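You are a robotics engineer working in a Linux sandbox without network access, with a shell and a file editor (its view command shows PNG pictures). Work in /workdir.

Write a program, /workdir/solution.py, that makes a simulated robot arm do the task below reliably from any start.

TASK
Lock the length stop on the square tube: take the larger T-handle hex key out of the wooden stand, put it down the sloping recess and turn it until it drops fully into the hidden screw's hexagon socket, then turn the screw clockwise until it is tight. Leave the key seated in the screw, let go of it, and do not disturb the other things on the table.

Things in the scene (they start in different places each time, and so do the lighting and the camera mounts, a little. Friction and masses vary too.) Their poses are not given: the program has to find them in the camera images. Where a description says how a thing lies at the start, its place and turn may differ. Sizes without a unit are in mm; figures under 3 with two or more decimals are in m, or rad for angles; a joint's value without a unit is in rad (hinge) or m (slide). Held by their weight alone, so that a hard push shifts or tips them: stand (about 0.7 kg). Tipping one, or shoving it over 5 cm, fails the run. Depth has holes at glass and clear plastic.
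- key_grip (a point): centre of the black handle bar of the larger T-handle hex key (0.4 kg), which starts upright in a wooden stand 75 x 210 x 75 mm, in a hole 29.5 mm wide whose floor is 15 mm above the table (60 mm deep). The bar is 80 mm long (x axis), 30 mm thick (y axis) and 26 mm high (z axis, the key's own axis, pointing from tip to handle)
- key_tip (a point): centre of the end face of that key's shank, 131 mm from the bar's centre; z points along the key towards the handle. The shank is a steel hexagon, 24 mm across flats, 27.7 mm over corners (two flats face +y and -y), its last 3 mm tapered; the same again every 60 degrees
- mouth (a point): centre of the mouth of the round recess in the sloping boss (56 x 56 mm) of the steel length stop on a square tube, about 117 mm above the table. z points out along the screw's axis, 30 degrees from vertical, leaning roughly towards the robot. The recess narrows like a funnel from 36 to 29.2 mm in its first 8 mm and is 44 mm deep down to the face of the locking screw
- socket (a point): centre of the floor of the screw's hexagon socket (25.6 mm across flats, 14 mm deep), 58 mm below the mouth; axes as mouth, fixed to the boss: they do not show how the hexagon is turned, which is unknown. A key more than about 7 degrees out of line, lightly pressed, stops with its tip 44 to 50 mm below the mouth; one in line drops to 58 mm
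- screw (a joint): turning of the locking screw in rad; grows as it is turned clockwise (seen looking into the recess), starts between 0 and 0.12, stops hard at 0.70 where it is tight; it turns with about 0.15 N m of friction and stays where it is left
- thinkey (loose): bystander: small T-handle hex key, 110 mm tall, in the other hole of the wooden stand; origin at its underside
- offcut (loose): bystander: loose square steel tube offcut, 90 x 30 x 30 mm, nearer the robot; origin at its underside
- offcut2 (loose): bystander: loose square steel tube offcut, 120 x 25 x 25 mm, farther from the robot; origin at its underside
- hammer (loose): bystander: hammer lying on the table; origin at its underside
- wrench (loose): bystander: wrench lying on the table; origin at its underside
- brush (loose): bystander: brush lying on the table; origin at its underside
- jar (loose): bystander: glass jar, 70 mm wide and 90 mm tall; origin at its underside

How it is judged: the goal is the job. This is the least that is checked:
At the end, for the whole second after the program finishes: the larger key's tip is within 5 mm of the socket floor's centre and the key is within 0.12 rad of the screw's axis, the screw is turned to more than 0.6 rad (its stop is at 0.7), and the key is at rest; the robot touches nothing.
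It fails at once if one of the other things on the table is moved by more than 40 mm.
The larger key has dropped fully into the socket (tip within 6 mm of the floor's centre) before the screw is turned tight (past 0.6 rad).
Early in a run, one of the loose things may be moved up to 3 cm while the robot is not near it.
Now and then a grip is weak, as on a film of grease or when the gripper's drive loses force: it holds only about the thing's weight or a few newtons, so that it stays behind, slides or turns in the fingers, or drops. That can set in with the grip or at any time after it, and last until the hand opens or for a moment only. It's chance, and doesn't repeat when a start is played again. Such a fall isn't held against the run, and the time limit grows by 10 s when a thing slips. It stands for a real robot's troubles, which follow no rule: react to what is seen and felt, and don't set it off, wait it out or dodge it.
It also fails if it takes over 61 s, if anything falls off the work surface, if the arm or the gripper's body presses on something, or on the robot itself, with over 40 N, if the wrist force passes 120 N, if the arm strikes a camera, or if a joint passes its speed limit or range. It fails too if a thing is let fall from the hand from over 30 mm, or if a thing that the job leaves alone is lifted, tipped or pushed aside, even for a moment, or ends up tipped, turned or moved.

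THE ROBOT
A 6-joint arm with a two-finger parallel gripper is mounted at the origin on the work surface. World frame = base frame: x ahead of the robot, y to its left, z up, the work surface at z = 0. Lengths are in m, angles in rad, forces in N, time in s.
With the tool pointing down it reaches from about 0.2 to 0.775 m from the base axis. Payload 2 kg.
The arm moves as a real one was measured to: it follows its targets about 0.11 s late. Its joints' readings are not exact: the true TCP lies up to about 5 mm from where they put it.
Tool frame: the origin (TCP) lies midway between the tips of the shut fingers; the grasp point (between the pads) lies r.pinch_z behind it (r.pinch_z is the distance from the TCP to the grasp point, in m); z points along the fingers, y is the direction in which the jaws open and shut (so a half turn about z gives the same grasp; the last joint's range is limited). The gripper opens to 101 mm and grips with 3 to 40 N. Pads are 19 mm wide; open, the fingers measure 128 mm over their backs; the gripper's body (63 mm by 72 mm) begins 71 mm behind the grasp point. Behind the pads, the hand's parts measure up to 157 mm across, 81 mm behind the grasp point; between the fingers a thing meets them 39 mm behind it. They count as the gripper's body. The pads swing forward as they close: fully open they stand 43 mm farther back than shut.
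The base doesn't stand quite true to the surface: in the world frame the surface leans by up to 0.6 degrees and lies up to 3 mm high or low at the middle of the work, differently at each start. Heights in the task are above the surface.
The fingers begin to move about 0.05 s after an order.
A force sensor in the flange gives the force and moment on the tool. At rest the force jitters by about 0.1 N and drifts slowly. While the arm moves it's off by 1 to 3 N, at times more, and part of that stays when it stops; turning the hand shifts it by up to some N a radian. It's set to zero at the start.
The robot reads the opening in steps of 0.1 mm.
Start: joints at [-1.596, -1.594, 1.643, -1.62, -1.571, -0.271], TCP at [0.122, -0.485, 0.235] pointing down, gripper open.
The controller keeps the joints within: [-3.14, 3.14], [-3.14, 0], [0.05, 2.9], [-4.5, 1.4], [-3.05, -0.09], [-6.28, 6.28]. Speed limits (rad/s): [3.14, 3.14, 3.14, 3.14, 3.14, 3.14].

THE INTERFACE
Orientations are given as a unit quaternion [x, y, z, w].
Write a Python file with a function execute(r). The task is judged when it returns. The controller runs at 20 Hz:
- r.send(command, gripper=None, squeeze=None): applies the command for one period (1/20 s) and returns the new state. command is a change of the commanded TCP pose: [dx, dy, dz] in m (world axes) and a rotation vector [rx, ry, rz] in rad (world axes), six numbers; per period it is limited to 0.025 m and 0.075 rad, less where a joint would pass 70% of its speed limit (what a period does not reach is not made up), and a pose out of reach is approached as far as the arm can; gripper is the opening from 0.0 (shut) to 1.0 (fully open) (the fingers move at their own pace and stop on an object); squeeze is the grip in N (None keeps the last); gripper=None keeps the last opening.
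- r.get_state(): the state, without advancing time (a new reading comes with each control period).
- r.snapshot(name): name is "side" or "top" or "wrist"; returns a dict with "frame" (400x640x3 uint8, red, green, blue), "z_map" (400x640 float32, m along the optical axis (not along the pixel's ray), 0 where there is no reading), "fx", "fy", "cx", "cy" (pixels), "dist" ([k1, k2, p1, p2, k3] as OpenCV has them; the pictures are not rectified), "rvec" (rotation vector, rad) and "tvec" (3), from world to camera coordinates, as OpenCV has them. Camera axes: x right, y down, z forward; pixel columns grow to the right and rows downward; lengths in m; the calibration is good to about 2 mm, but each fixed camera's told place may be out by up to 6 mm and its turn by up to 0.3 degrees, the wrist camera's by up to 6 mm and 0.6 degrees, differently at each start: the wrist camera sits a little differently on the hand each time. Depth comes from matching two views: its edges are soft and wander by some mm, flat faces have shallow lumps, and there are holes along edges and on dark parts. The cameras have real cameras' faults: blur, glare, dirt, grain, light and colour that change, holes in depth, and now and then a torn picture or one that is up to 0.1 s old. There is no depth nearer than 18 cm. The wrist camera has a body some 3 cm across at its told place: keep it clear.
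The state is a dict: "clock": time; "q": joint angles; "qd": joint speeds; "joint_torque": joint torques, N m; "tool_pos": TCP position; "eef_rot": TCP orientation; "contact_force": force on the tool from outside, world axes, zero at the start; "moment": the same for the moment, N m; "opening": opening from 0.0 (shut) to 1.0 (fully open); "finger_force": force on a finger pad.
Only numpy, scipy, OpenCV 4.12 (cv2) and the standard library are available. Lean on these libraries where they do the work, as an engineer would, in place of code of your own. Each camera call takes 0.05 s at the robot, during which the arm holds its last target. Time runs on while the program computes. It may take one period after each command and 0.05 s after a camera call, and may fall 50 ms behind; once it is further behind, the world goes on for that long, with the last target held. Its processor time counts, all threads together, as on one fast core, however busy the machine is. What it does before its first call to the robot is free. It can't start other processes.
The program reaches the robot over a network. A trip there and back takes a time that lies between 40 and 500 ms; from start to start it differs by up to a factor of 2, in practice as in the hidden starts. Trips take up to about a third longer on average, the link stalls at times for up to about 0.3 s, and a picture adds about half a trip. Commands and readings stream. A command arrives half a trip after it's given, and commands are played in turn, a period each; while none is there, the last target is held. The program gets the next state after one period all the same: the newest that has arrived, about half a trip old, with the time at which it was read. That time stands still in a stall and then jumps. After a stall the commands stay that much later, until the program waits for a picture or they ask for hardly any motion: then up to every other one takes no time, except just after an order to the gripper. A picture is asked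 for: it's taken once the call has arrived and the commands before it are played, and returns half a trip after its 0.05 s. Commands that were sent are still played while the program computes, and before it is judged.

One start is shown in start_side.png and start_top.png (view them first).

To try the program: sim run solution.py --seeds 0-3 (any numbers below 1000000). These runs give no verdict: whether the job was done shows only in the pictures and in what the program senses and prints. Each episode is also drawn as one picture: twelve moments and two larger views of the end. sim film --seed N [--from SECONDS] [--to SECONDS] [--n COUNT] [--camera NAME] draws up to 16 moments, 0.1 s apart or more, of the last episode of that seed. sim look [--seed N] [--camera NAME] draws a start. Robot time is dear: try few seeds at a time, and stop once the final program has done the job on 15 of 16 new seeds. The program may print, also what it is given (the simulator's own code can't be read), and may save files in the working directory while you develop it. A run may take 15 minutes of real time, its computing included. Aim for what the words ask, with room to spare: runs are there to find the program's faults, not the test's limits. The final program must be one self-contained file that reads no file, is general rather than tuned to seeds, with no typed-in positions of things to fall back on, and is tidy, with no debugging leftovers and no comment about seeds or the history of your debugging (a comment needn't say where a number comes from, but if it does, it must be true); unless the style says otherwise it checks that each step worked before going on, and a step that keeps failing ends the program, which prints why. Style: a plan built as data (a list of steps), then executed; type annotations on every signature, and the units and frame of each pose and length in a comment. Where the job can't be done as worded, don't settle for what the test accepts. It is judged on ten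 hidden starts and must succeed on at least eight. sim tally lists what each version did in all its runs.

```bash
cd /workdir; ls -la; sim --help; nproc; python3 -c "import cv2, scipy, numpy; print(cv2.__version__, scipy.__version__, numpy.__version__)"; python3 --version
```

View /workdir/start_side.png

View /workdir/start_top.png

```text
total 764
drwxr-xr-x  3 agent agent   4096 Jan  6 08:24 .
drwxr-xr-x 23 root  root    4096 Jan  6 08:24 ..
drwxr-xr-x  2 agent agent   4096 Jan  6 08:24 pics
-rw-r--r--  1 agent agent 412328 Jan  1  1970 start_side.png
-rw-r--r--  1 agent agent 354277 Jan  1  1970 start_top.png
usage: sim [-h] {run,look,film,tally} ...

positional arguments:
  {run,look,film,tally}

options:
  -h, --help            show this help message and exit
4
4.12.0 1.16.1 2.3.5
Python 3.13.15
```

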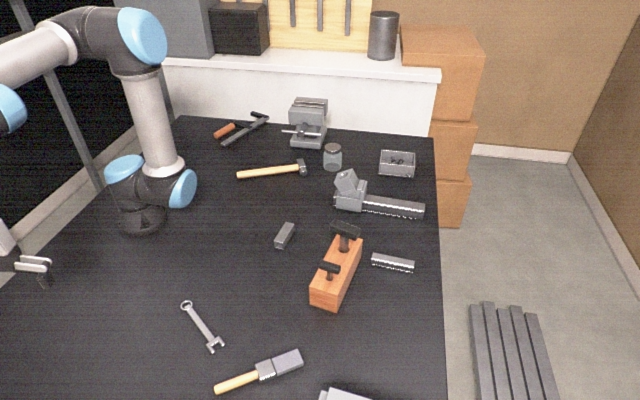

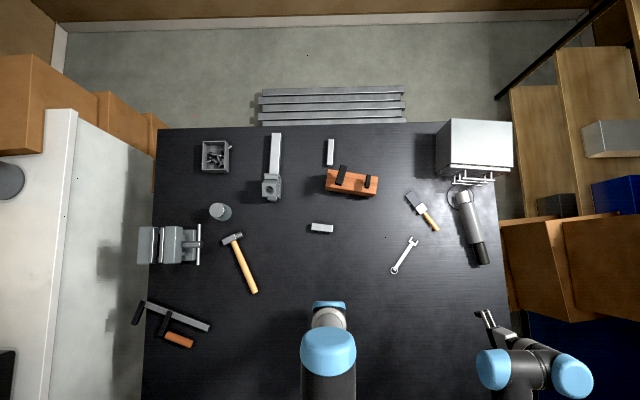

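```bash
cd /workdir; for c in run look film tally; do sim $c --help; done; ls pics; sim tally
```

```text
usage: sim run [-h] [--seeds SEEDS] [--film] program

positional arguments:
  program

options:
  -h, --help     show this help message and exit
  --seeds SEEDS
  --film
usage: sim look [-h] [--seed SEED] [--camera CAMERA]

options:
  -h, --help       show this help message and exit
  --seed SEED
  --camera CAMERA
usage: sim film [-h] [--seed SEED] [--from START] [--to STOP] [--n N]
                [--camera CAMERA]

options:
  -h, --help       show this help message and exit
  --seed SEED
  --from START
  --to STOP
  --n N
  --camera CAMERA
usage: sim tally [-h] [program]

positional arguments:
  program

options:
  -h, --help  show this help message and exit
no runs yet
```

```bash
cd /workdir; for s in 1 2 3 4 5 6; do sim look --seed $s --camera top; done; sim look --seed 1 --camera wrist; ls pics
```

```text
picture: /workdir/pics/look_1.png
picture: /workdir/pics/look_2.png
picture: /workdir/pics/look_3.png
picture: /workdir/pics/look_4.png
picture: /workdir/pics/look_5.png
picture: /workdir/pics/look_6.png
picture: /workdir/pics/look_7.png
look_1.png
look_2.png
look_3.png
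look_4.png
look_5.png
look_6.png
look_7.png
```

```bash
cd /workdir; python3 -c "
import cv2,numpy as np
im=[cv2.imread(f'pics/look_{i}.png') for i in range(1,8)]
print([i.shape for i in im])
im=[cv2.resize(i,(640,400)) for i in im]
im.append(im[0]*0)
cv2.imwrite('m.png',np.vstack([np.hstack(im[i:i+2]) for i in range(0,8,2)]))"
```

View /workdir/m.png

```text
[(400, 640, 3), (400, 640, 3), (400, 640, 3), (400, 640, 3), (400, 640, 3), (400, 640, 3), (400, 640, 3)]
```

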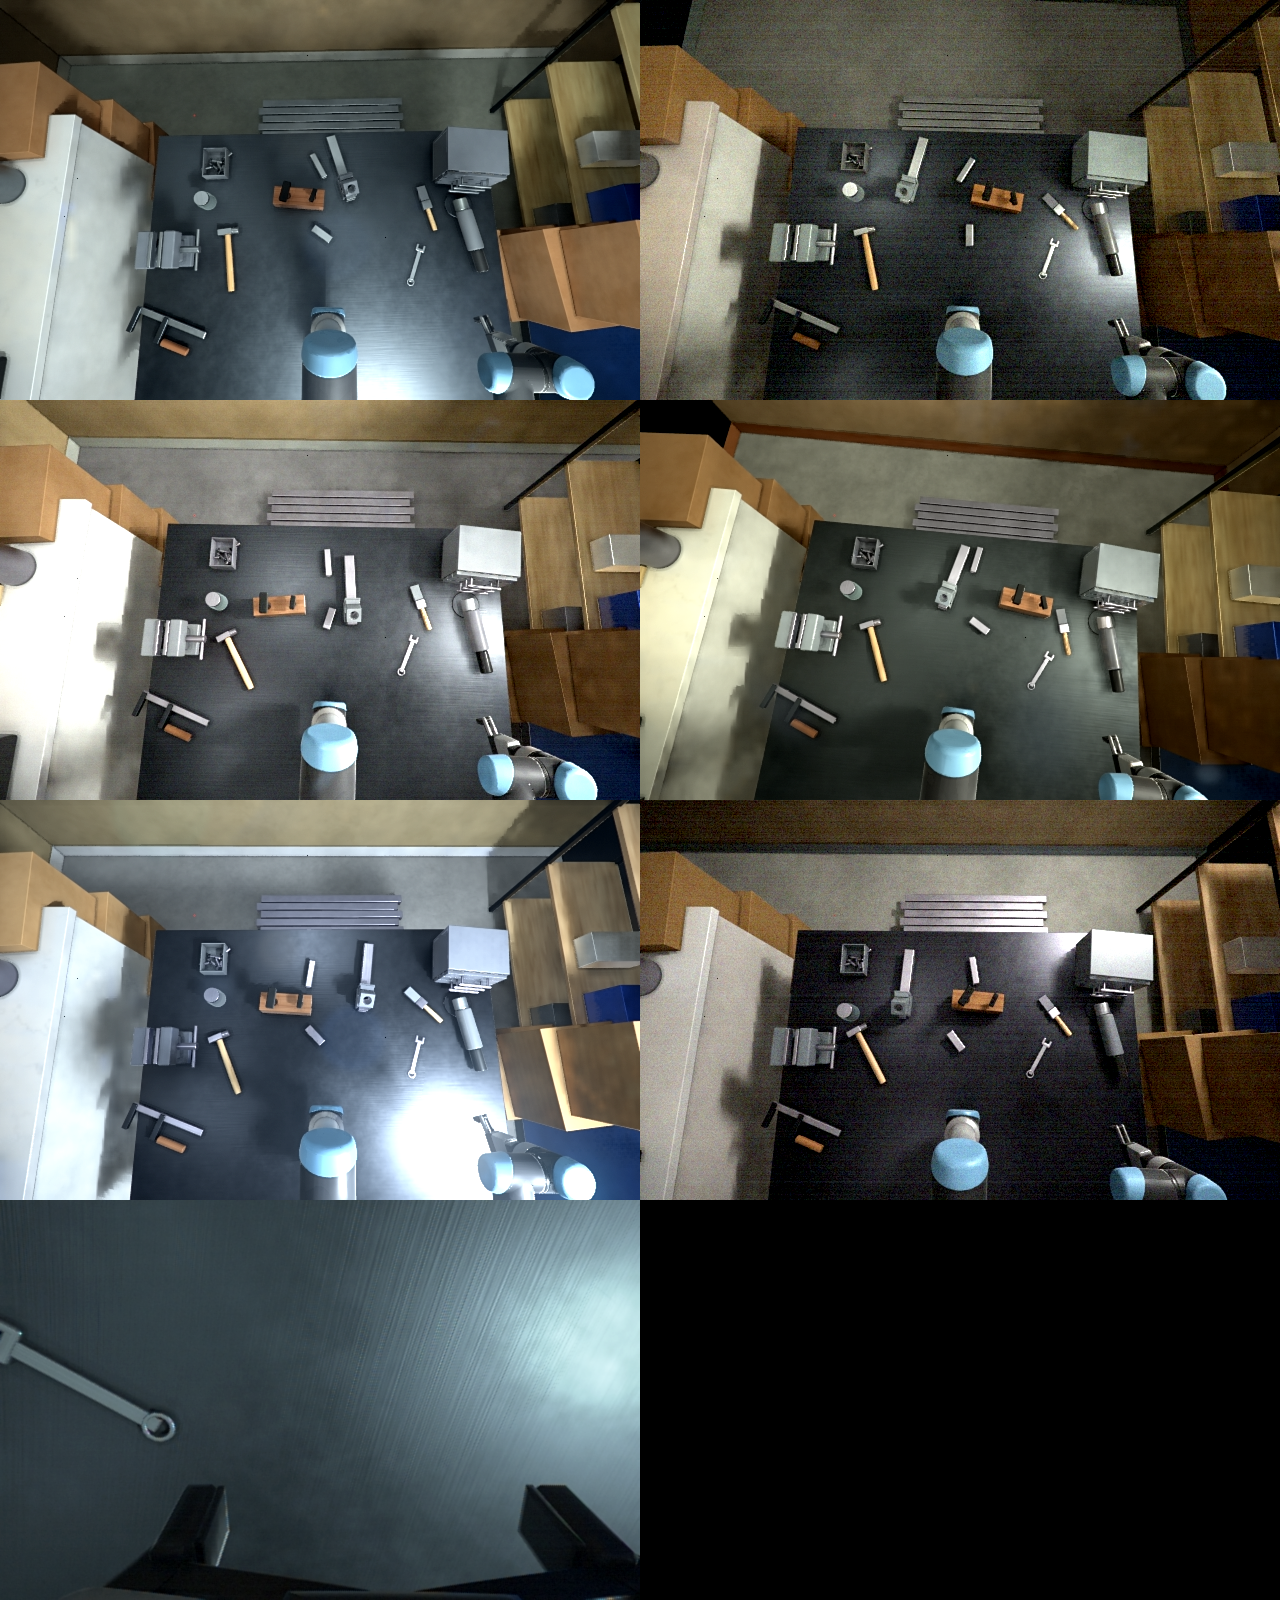

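```bash
cd /workdir; mkdir -p data; cat > ex1.py <<'E'
import numpy as np, pickle, time
from scipy.spatial.transform import Rotation as R
def execute(r):
    out={}
    s=r.get_state(); print(s, r.pinch_z, [a for a in dir(r) if not a.startswith('_')])
    for n in ['top','side','wrist']:
        out[n]=(r.snapshot(n),r.get_state()); print(n,r.get_state()['clock'])
    p=np.array(s['tool_pos']); Q=R.from_quat(s['eef_rot'])
    print(Q.as_matrix())
    c=out['wrist'][0]; Rc=R.from_rotvec(np.ravel(c['rvec'])).inv(); pc=-Rc.apply(np.ravel(c['tvec']))
    print('cam in tool',Q.inv().apply(pc-p),(Q.inv()*Rc).as_matrix())
    for n in out: print({k:v for k,v in out[n][0].items() if k not in('frame','z_map')})
    log=[]
    def go(p1,Q1,T):
        nonlocal p,Q
        n=int(T*20); p0=p.copy(); Q0=Q; rv=(Q1*Q0.inv()).as_rotvec()
        for i in range(1,n+1):
            u=i/n; u=u*u*(3-2*u)
            pn=p0+(p1-p0)*u; Qn=R.from_rotvec(rv*u)*Q0
            st=r.send(np.r_[pn-p,(Qn*Q.inv()).as_rotvec()]); p,Q=pn,Qn; log.append((p,Q.as_quat(),st))
    def wait(n):
        for i in range(n): log.append((p,Q.as_quat(),r.send(np.zeros(6))))
    Q0=Q
    Qa=R.from_rotvec([0,0,1.3])*Q
    go(np.array([0.42,-0.15,0.30]),Qa,2.2); wait(12)
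    out['w1']=(r.snapshot('wrist'),r.get_state())
    go(np.array([0.42,0.1,0.30]),Qa,1.2); wait(12)
    out['w2']=(r.snapshot('wrist'),r.get_state())
    print(r.get_state())
    out['log']=log
    pickle.dump(out,open('data/ex1.pkl','wb'))
E
sim run ex1.py --seeds 0
```

```text
seed 0: ran (6.72 s)
  peaks (forces smoothed over 0.04 s; joint_speed as a share of its limit): {'wrist_N': 0.96, 'joint_speed': 0.23}
  printed:
    {'clock': 0.0, 'q': array([-1.596312, -1.593912,  1.643424, -1.6203  , -1.5708  , -0.271332]), 'qd': array([ 0.00156758, -0.00094172, -0.00360071, -0.0013233 , -0.00277964,
           -0.00017537]), 'joint_torque': array([-3.39940512e-02, -2.09695678e+01, -2.25340844e+01, -2.47551020e+00,
           -1.00646571e-02,  2.07799450e-02]), 'tool_pos': array([ 0.12166576, -0.48495546,  0.23498785]), 'eef_rot': array([ 7.88463123e-01, -6.15082030e-01, -3.95268950e-06, -2.25460261e-06]), 'contact_force': array([0., 0., 0.]), 'moment': array([-5.11991559e-05, -7.20388480e-04,  4.35770483e-04]), 'finger_force': 0.0, 'opening': 1.0} 0.015 ['Unreachable', 'get_state', 'pinch_z', 'send', 'snapshot']
    top 0.1167
    side 0.2583
    wrist 0.4583
    [[ 2.43348193e-01 -9.69938997e-01 -3.45956872e-06]
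     [-9.69938996e-01 -2.43348193e-01  8.41779860e-06]
     [-9.00663092e-06  1.30711454e-06 -1.00000000e+00]]
    cam in tool [ 0.08779558 -0.0200181  -0.17439917] [[-6.24875990e-04 -9.21859180e-01 -3.87524530e-01]
     [ 9.99999601e-01 -8.23531527e-04  3.46569953e-04]
     [-6.38627361e-04 -3.87524158e-01  9.21859327e-01]]
    {'fx': 291.0111111111112, 'fy': 291.0111111111112, 'cx': 317.72777777777776, 'cy': 204.23333333333332, 'dist': array([0., 0., 0., 0., 0.]), 'rvec': array([ 2.1128017 , -2.12903681,  0.19752477]), 'tvec': array([0.01969306, 0.59719483, 1.14118434])}
    {'fx': 388.57, 'fy': 388.52, 'cx': 314.81, 'cy': 204.15, 'dist': array([-0.04981,  0.05189, -0.00034,  0.00079, -0.01515]), 'rvec': array([ 2.25364428,  0.25665809, -0.1086972 ]), 'tvec': array([-0.57788023,  0.00971924,  1.29134307])}
    {'fx': 434.75, 'fy': 434.75, 'cx': 322.44, 'cy': 211.31, 'dist': array([0.1531, 0.    , 0.    , 0.    , 0.    ]), 'rvec': array([-0.37064799,  3.00977346,  0.6067821 ]), 'tvec': array([0.02011895, 0.38318279, 0.60518665])}
    {'clock': 5.3833, 'q': array([-0.081864, -1.755384,  1.620516, -1.435884, -1.570788, -0.056856]), 'qd': array([-0.00180684, -0.00178564,  0.00066172,  0.00218446, -0.00087947,
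            0.00425443]), 'joint_torque': array([-5.42350000e-02, -1.39968027e+01, -2.24115825e+01, -2.45371972e+00,
            1.53467450e-02, -7.79846670e-02]), 'tool_pos': array([0.42000374, 0.09999286, 0.2999868 ]), 'eef_rot': array([ 9.99921826e-01, -1.25036743e-02, -2.18215651e-05, -5.68940778e-06]), 'contact_force': array([-10.1597622 ,  -4.9741569 ,  -0.62507836]), 'moment': array([-0.18942006,  0.36512578,  0.07735905]), 'finger_force': 0.0, 'opening': 1.0}
seed 0 drawn, picture: /workdir/pics/film_1_0.png
1 run
```

```bash
cd /workdir; cat > v.py <<'E'
import pickle,cv2,numpy as np
from scipy.spatial.transform import Rotation as R
def cloud(c):
    h,w=c['z_map'].shape
    K=np.array([[c['fx'],0,c['cx']],[0,c['fy'],c['cy']],[0,0,1]])
    uv=np.stack(np.meshgrid(np.arange(w),np.arange(h)),-1).reshape(-1,1,2).astype(np.float32)
    n=cv2.undistortPoints(uv,K,np.asarray(c['dist'])).reshape(h,w,2)
    P=np.dstack([n,np.ones((h,w))])*c['z_map'][...,None]
    Rm=R.from_rotvec(np.ravel(c['rvec'])).as_matrix()
    return (P-np.ravel(c['tvec']))@Rm
def hv(c,lo=-0.01,hi=0.17):
    P=cloud(c); z=np.clip((P[...,2]-lo)/(hi-lo),0,1)
    im=cv2.applyColorMap((z*255).astype(np.uint8),cv2.COLORMAP_TURBO); im[c['z_map']==0]=0
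    return im
E
python3 -c "
from v import *
o=pickle.load(open('data/ex1.pkl','rb'))
cv2.imwrite('m.png',np.vstack([np.hstack([o[n][0]['frame'][...,::-1],hv(o[n][0])]) for n in ['top','side','w1','w2']]))
np.set_printoptions(precision=3,suppress=True,linewidth=200)
for p,q,s in o['log'][::3]: print(s['clock'],p,s['tool_pos'],s['contact_force'],s['moment'])
"
```

View /workdir/m.png

```text
0.4917 [ 0.122 -0.484  0.235] [ 0.122 -0.485  0.235] [-0.081  0.089 -0.12 ] [-0.006 -0.007 -0.001]
0.65 [ 0.129 -0.477  0.237] [ 0.122 -0.485  0.235] [-0.253  0.021  0.389] [-0.045  0.024 -0.001]
0.8 [ 0.142 -0.462  0.239] [ 0.127 -0.479  0.236] [-1.451  0.124 -0.795] [-0.053  0.08  -0.004]
0.9583 [ 0.161 -0.441  0.244] [ 0.137 -0.467  0.238] [-2.294 -0.856 -1.025] [-0.063  0.114 -0.001]
1.1083 [ 0.184 -0.415  0.249] [ 0.154 -0.448  0.242] [-1.78   0.506 -1.282] [-0.042  0.109  0.002]
1.2583 [ 0.211 -0.384  0.255] [ 0.176 -0.424  0.247] [-3.236  0.028 -0.099] [-0.032  0.106 -0.001]
1.4 [ 0.241 -0.352  0.261] [ 0.201 -0.396  0.252] [-3.788  2.218 -1.06 ] [-0.004  0.147  0.015]
1.55 [ 0.271 -0.317  0.267] [ 0.229 -0.365  0.258] [-4.931  0.905 -0.268] [-0.021  0.179  0.017]
1.7 [ 0.301 -0.283  0.274] [ 0.259 -0.331  0.265] [-6.142 -0.771 -0.49 ] [-0.036  0.22   0.02 ]
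1.85 [ 0.33  -0.251  0.28 ] [ 0.29  -0.297  0.272] [-5.484 -1.71  -1.032] [-0.051  0.226  0.028]
2.0083 [ 0.357 -0.22   0.286] [ 0.321 -0.262  0.278] [-7.436 -2.471 -0.02 ] [-0.048  0.281  0.04 ]
2.15 [ 0.381 -0.194  0.291] [ 0.347 -0.232  0.284] [-9.552 -1.166 -0.862] [-0.047  0.296  0.058]
2.3083 [ 0.4   -0.173  0.296] [ 0.373 -0.203  0.29 ] [-8.608 -2.148  1.251] [-0.083  0.261  0.046]
2.4417 [ 0.413 -0.158  0.298] [ 0.392 -0.182  0.294] [-9.28  -2.517 -1.619] [-0.097  0.291  0.061]
2.6083 [ 0.42  -0.151  0.3  ] [ 0.409 -0.163  0.298] [-9.597 -4.696 -0.69 ] [-0.116  0.286  0.072]
2.75 [ 0.42 -0.15  0.3 ] [ 0.417 -0.153  0.299] [-9.768 -3.973 -0.817] [-0.094  0.299  0.088]
2.8917 [ 0.42 -0.15  0.3 ] [ 0.42 -0.15  0.3 ] [-10.167  -5.414  -0.208] [-0.161  0.348  0.076]
3.0583 [ 0.42 -0.15  0.3 ] [ 0.42 -0.15  0.3 ] [-9.821 -4.967 -0.524] [-0.172  0.357  0.073]
3.2083 [ 0.42 -0.15  0.3 ] [ 0.42 -0.15  0.3 ] [-9.774 -4.883 -0.66 ] [-0.18   0.341  0.073]
3.5417 [ 0.42  -0.145  0.3  ] [ 0.42 -0.15  0.3 ] [-9.748 -5.181 -0.478] [-0.208  0.345  0.067]
3.6833 [ 0.42  -0.122  0.3  ] [ 0.42  -0.146  0.3  ] [-10.1    -5.569  -0.289] [-0.296  0.359  0.07 ]
3.8417 [ 0.42  -0.085  0.3  ] [ 0.42  -0.124  0.3  ] [-9.931 -5.584  0.077] [-0.292  0.389  0.08 ]
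3.9833 [ 0.42  -0.041  0.3  ] [ 0.42  -0.092  0.3  ] [-11.166  -4.946   0.943] [-0.233  0.357  0.093]
4.1417 [0.42  0.006 0.3  ] [ 0.42  -0.048  0.3  ] [-10.2    -6.521  -0.809] [-0.17   0.365  0.079]
4.2917 [0.42  0.049 0.3  ] [ 0.42  -0.002  0.3  ] [-10.379  -4.779  -0.166] [-0.176  0.347  0.07 ]
4.4333 [0.42  0.081 0.3  ] [0.42  0.039 0.3  ] [-10.768  -4.143  -0.268] [-0.108  0.352  0.075]
4.5833 [0.42  0.099 0.3  ] [0.42  0.074 0.3  ] [-9.793 -4.674 -0.383] [-0.078  0.361  0.082]
4.7333 [0.42 0.1  0.3 ] [0.42  0.095 0.3  ] [-9.746 -4.525  0.04 ] [-0.036  0.373  0.077]
4.8833 [0.42 0.1  0.3 ] [0.42 0.1  0.3 ] [-10.234  -5.076  -0.517] [-0.168  0.359  0.078]
5.0417 [0.42 0.1  0.3 ] [0.42 0.1  0.3 ] [-10.551  -5.286  -0.766] [-0.189  0.364  0.075]
5.1833 [0.42 0.1  0.3 ] [0.42 0.1  0.3 ] [-10.241  -4.869  -0.885] [-0.188  0.375  0.072]
```

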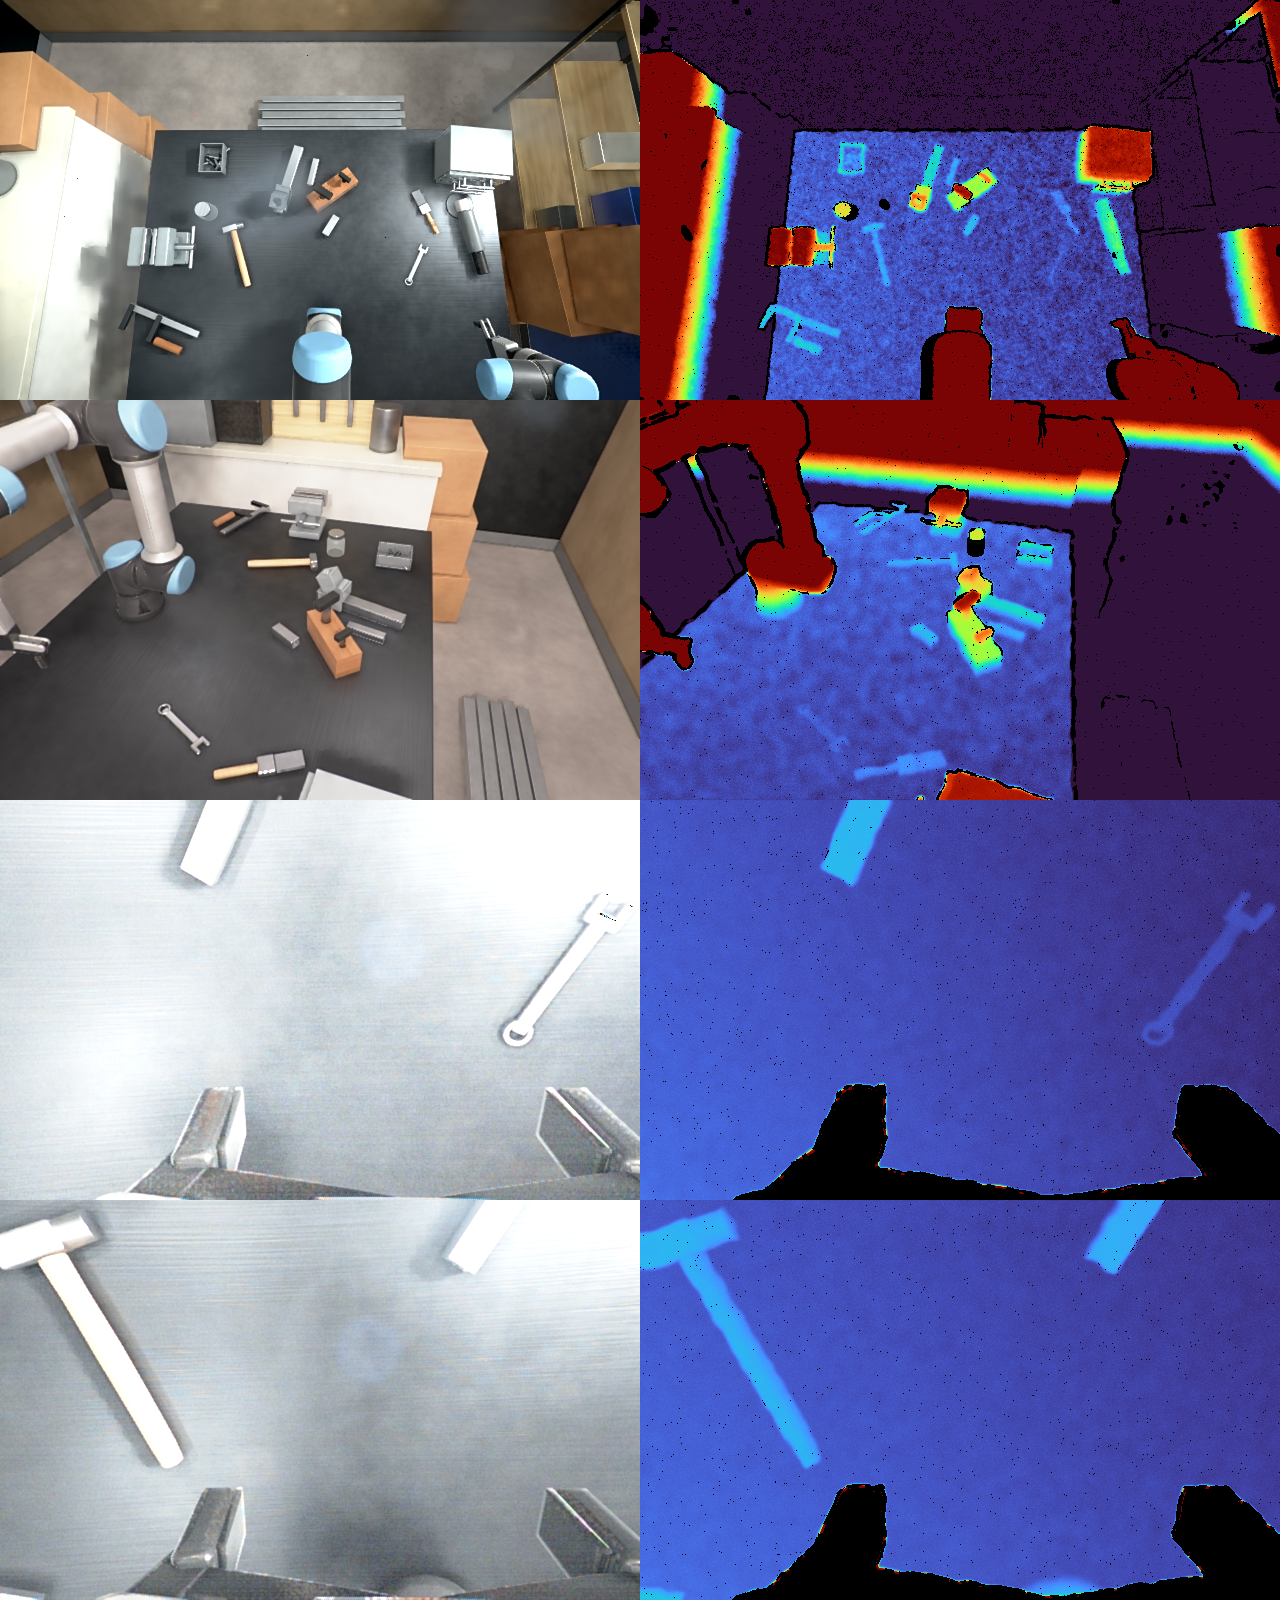

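```bash
cd /workdir; python3 -c "
from v import *
o=pickle.load(open('data/ex1.pkl','rb'))
np.set_printoptions(precision=4,suppress=True,linewidth=200)
for n in ['wrist','w1','w2']:
    c,s=o[n]; Q=R.from_quat(s['eef_rot']); Rc=R.from_rotvec(np.ravel(c['rvec'])).inv(); pc=-Rc.apply(np.ravel(c['tvec']))
    print(Q.inv().apply(pc-s['tool_pos']),np.degrees((Q.inv()*Rc).as_rotvec()))
    P=cloud(c)[c['z_map']>0]; P=P[abs(P[:,2])<0.012]; A=np.c_[P[:,:2]-P[:,:2].mean(0),np.ones(len(P))]; k=np.linalg.lstsq(A,P[:,2],rcond=None)[0]; print(k,(A@k-P[:,2]).std())
for n in ['top','side']:
    c=o[n][0];Rc=R.from_rotvec(np.ravel(c['rvec'])).inv(); print(-Rc.apply(np.ravel(c['tvec'])))
c=o['top'][0]
a=np.hstack([c['frame'][130:240,250:380,::-1],hv(c)[130:240,250:380]]); c=o['side'][0]
b=np.hstack([c['frame'][160:290,290:420,::-1],hv(c)[160:290,290:420]])
cv2.imwrite('m.png',cv2.resize(np.vstack([a,b]),None,fx=5,fy=5,interpolation=cv2.INTER_NEAREST))
"
```

View /workdir/m.png

```text
[ 0.0878 -0.02   -0.1744] [-17.9114 -17.8665  88.7453]
[0.0084 0.0172 0.0018] 0.0011966443908975517
[ 0.0878 -0.02   -0.1744] [-17.9113 -17.8671  88.7442]
[-0.0081  0.0179  0.0036] 0.0012543448403022875
[ 0.0878 -0.02   -0.1744] [-17.9099 -17.8628  88.7442]
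[-0.0098  0.0147  0.0049] 0.001020589552888122
[0.3725 0.0123 1.2331]
[ 0.7746 -0.8349  0.8393]
```

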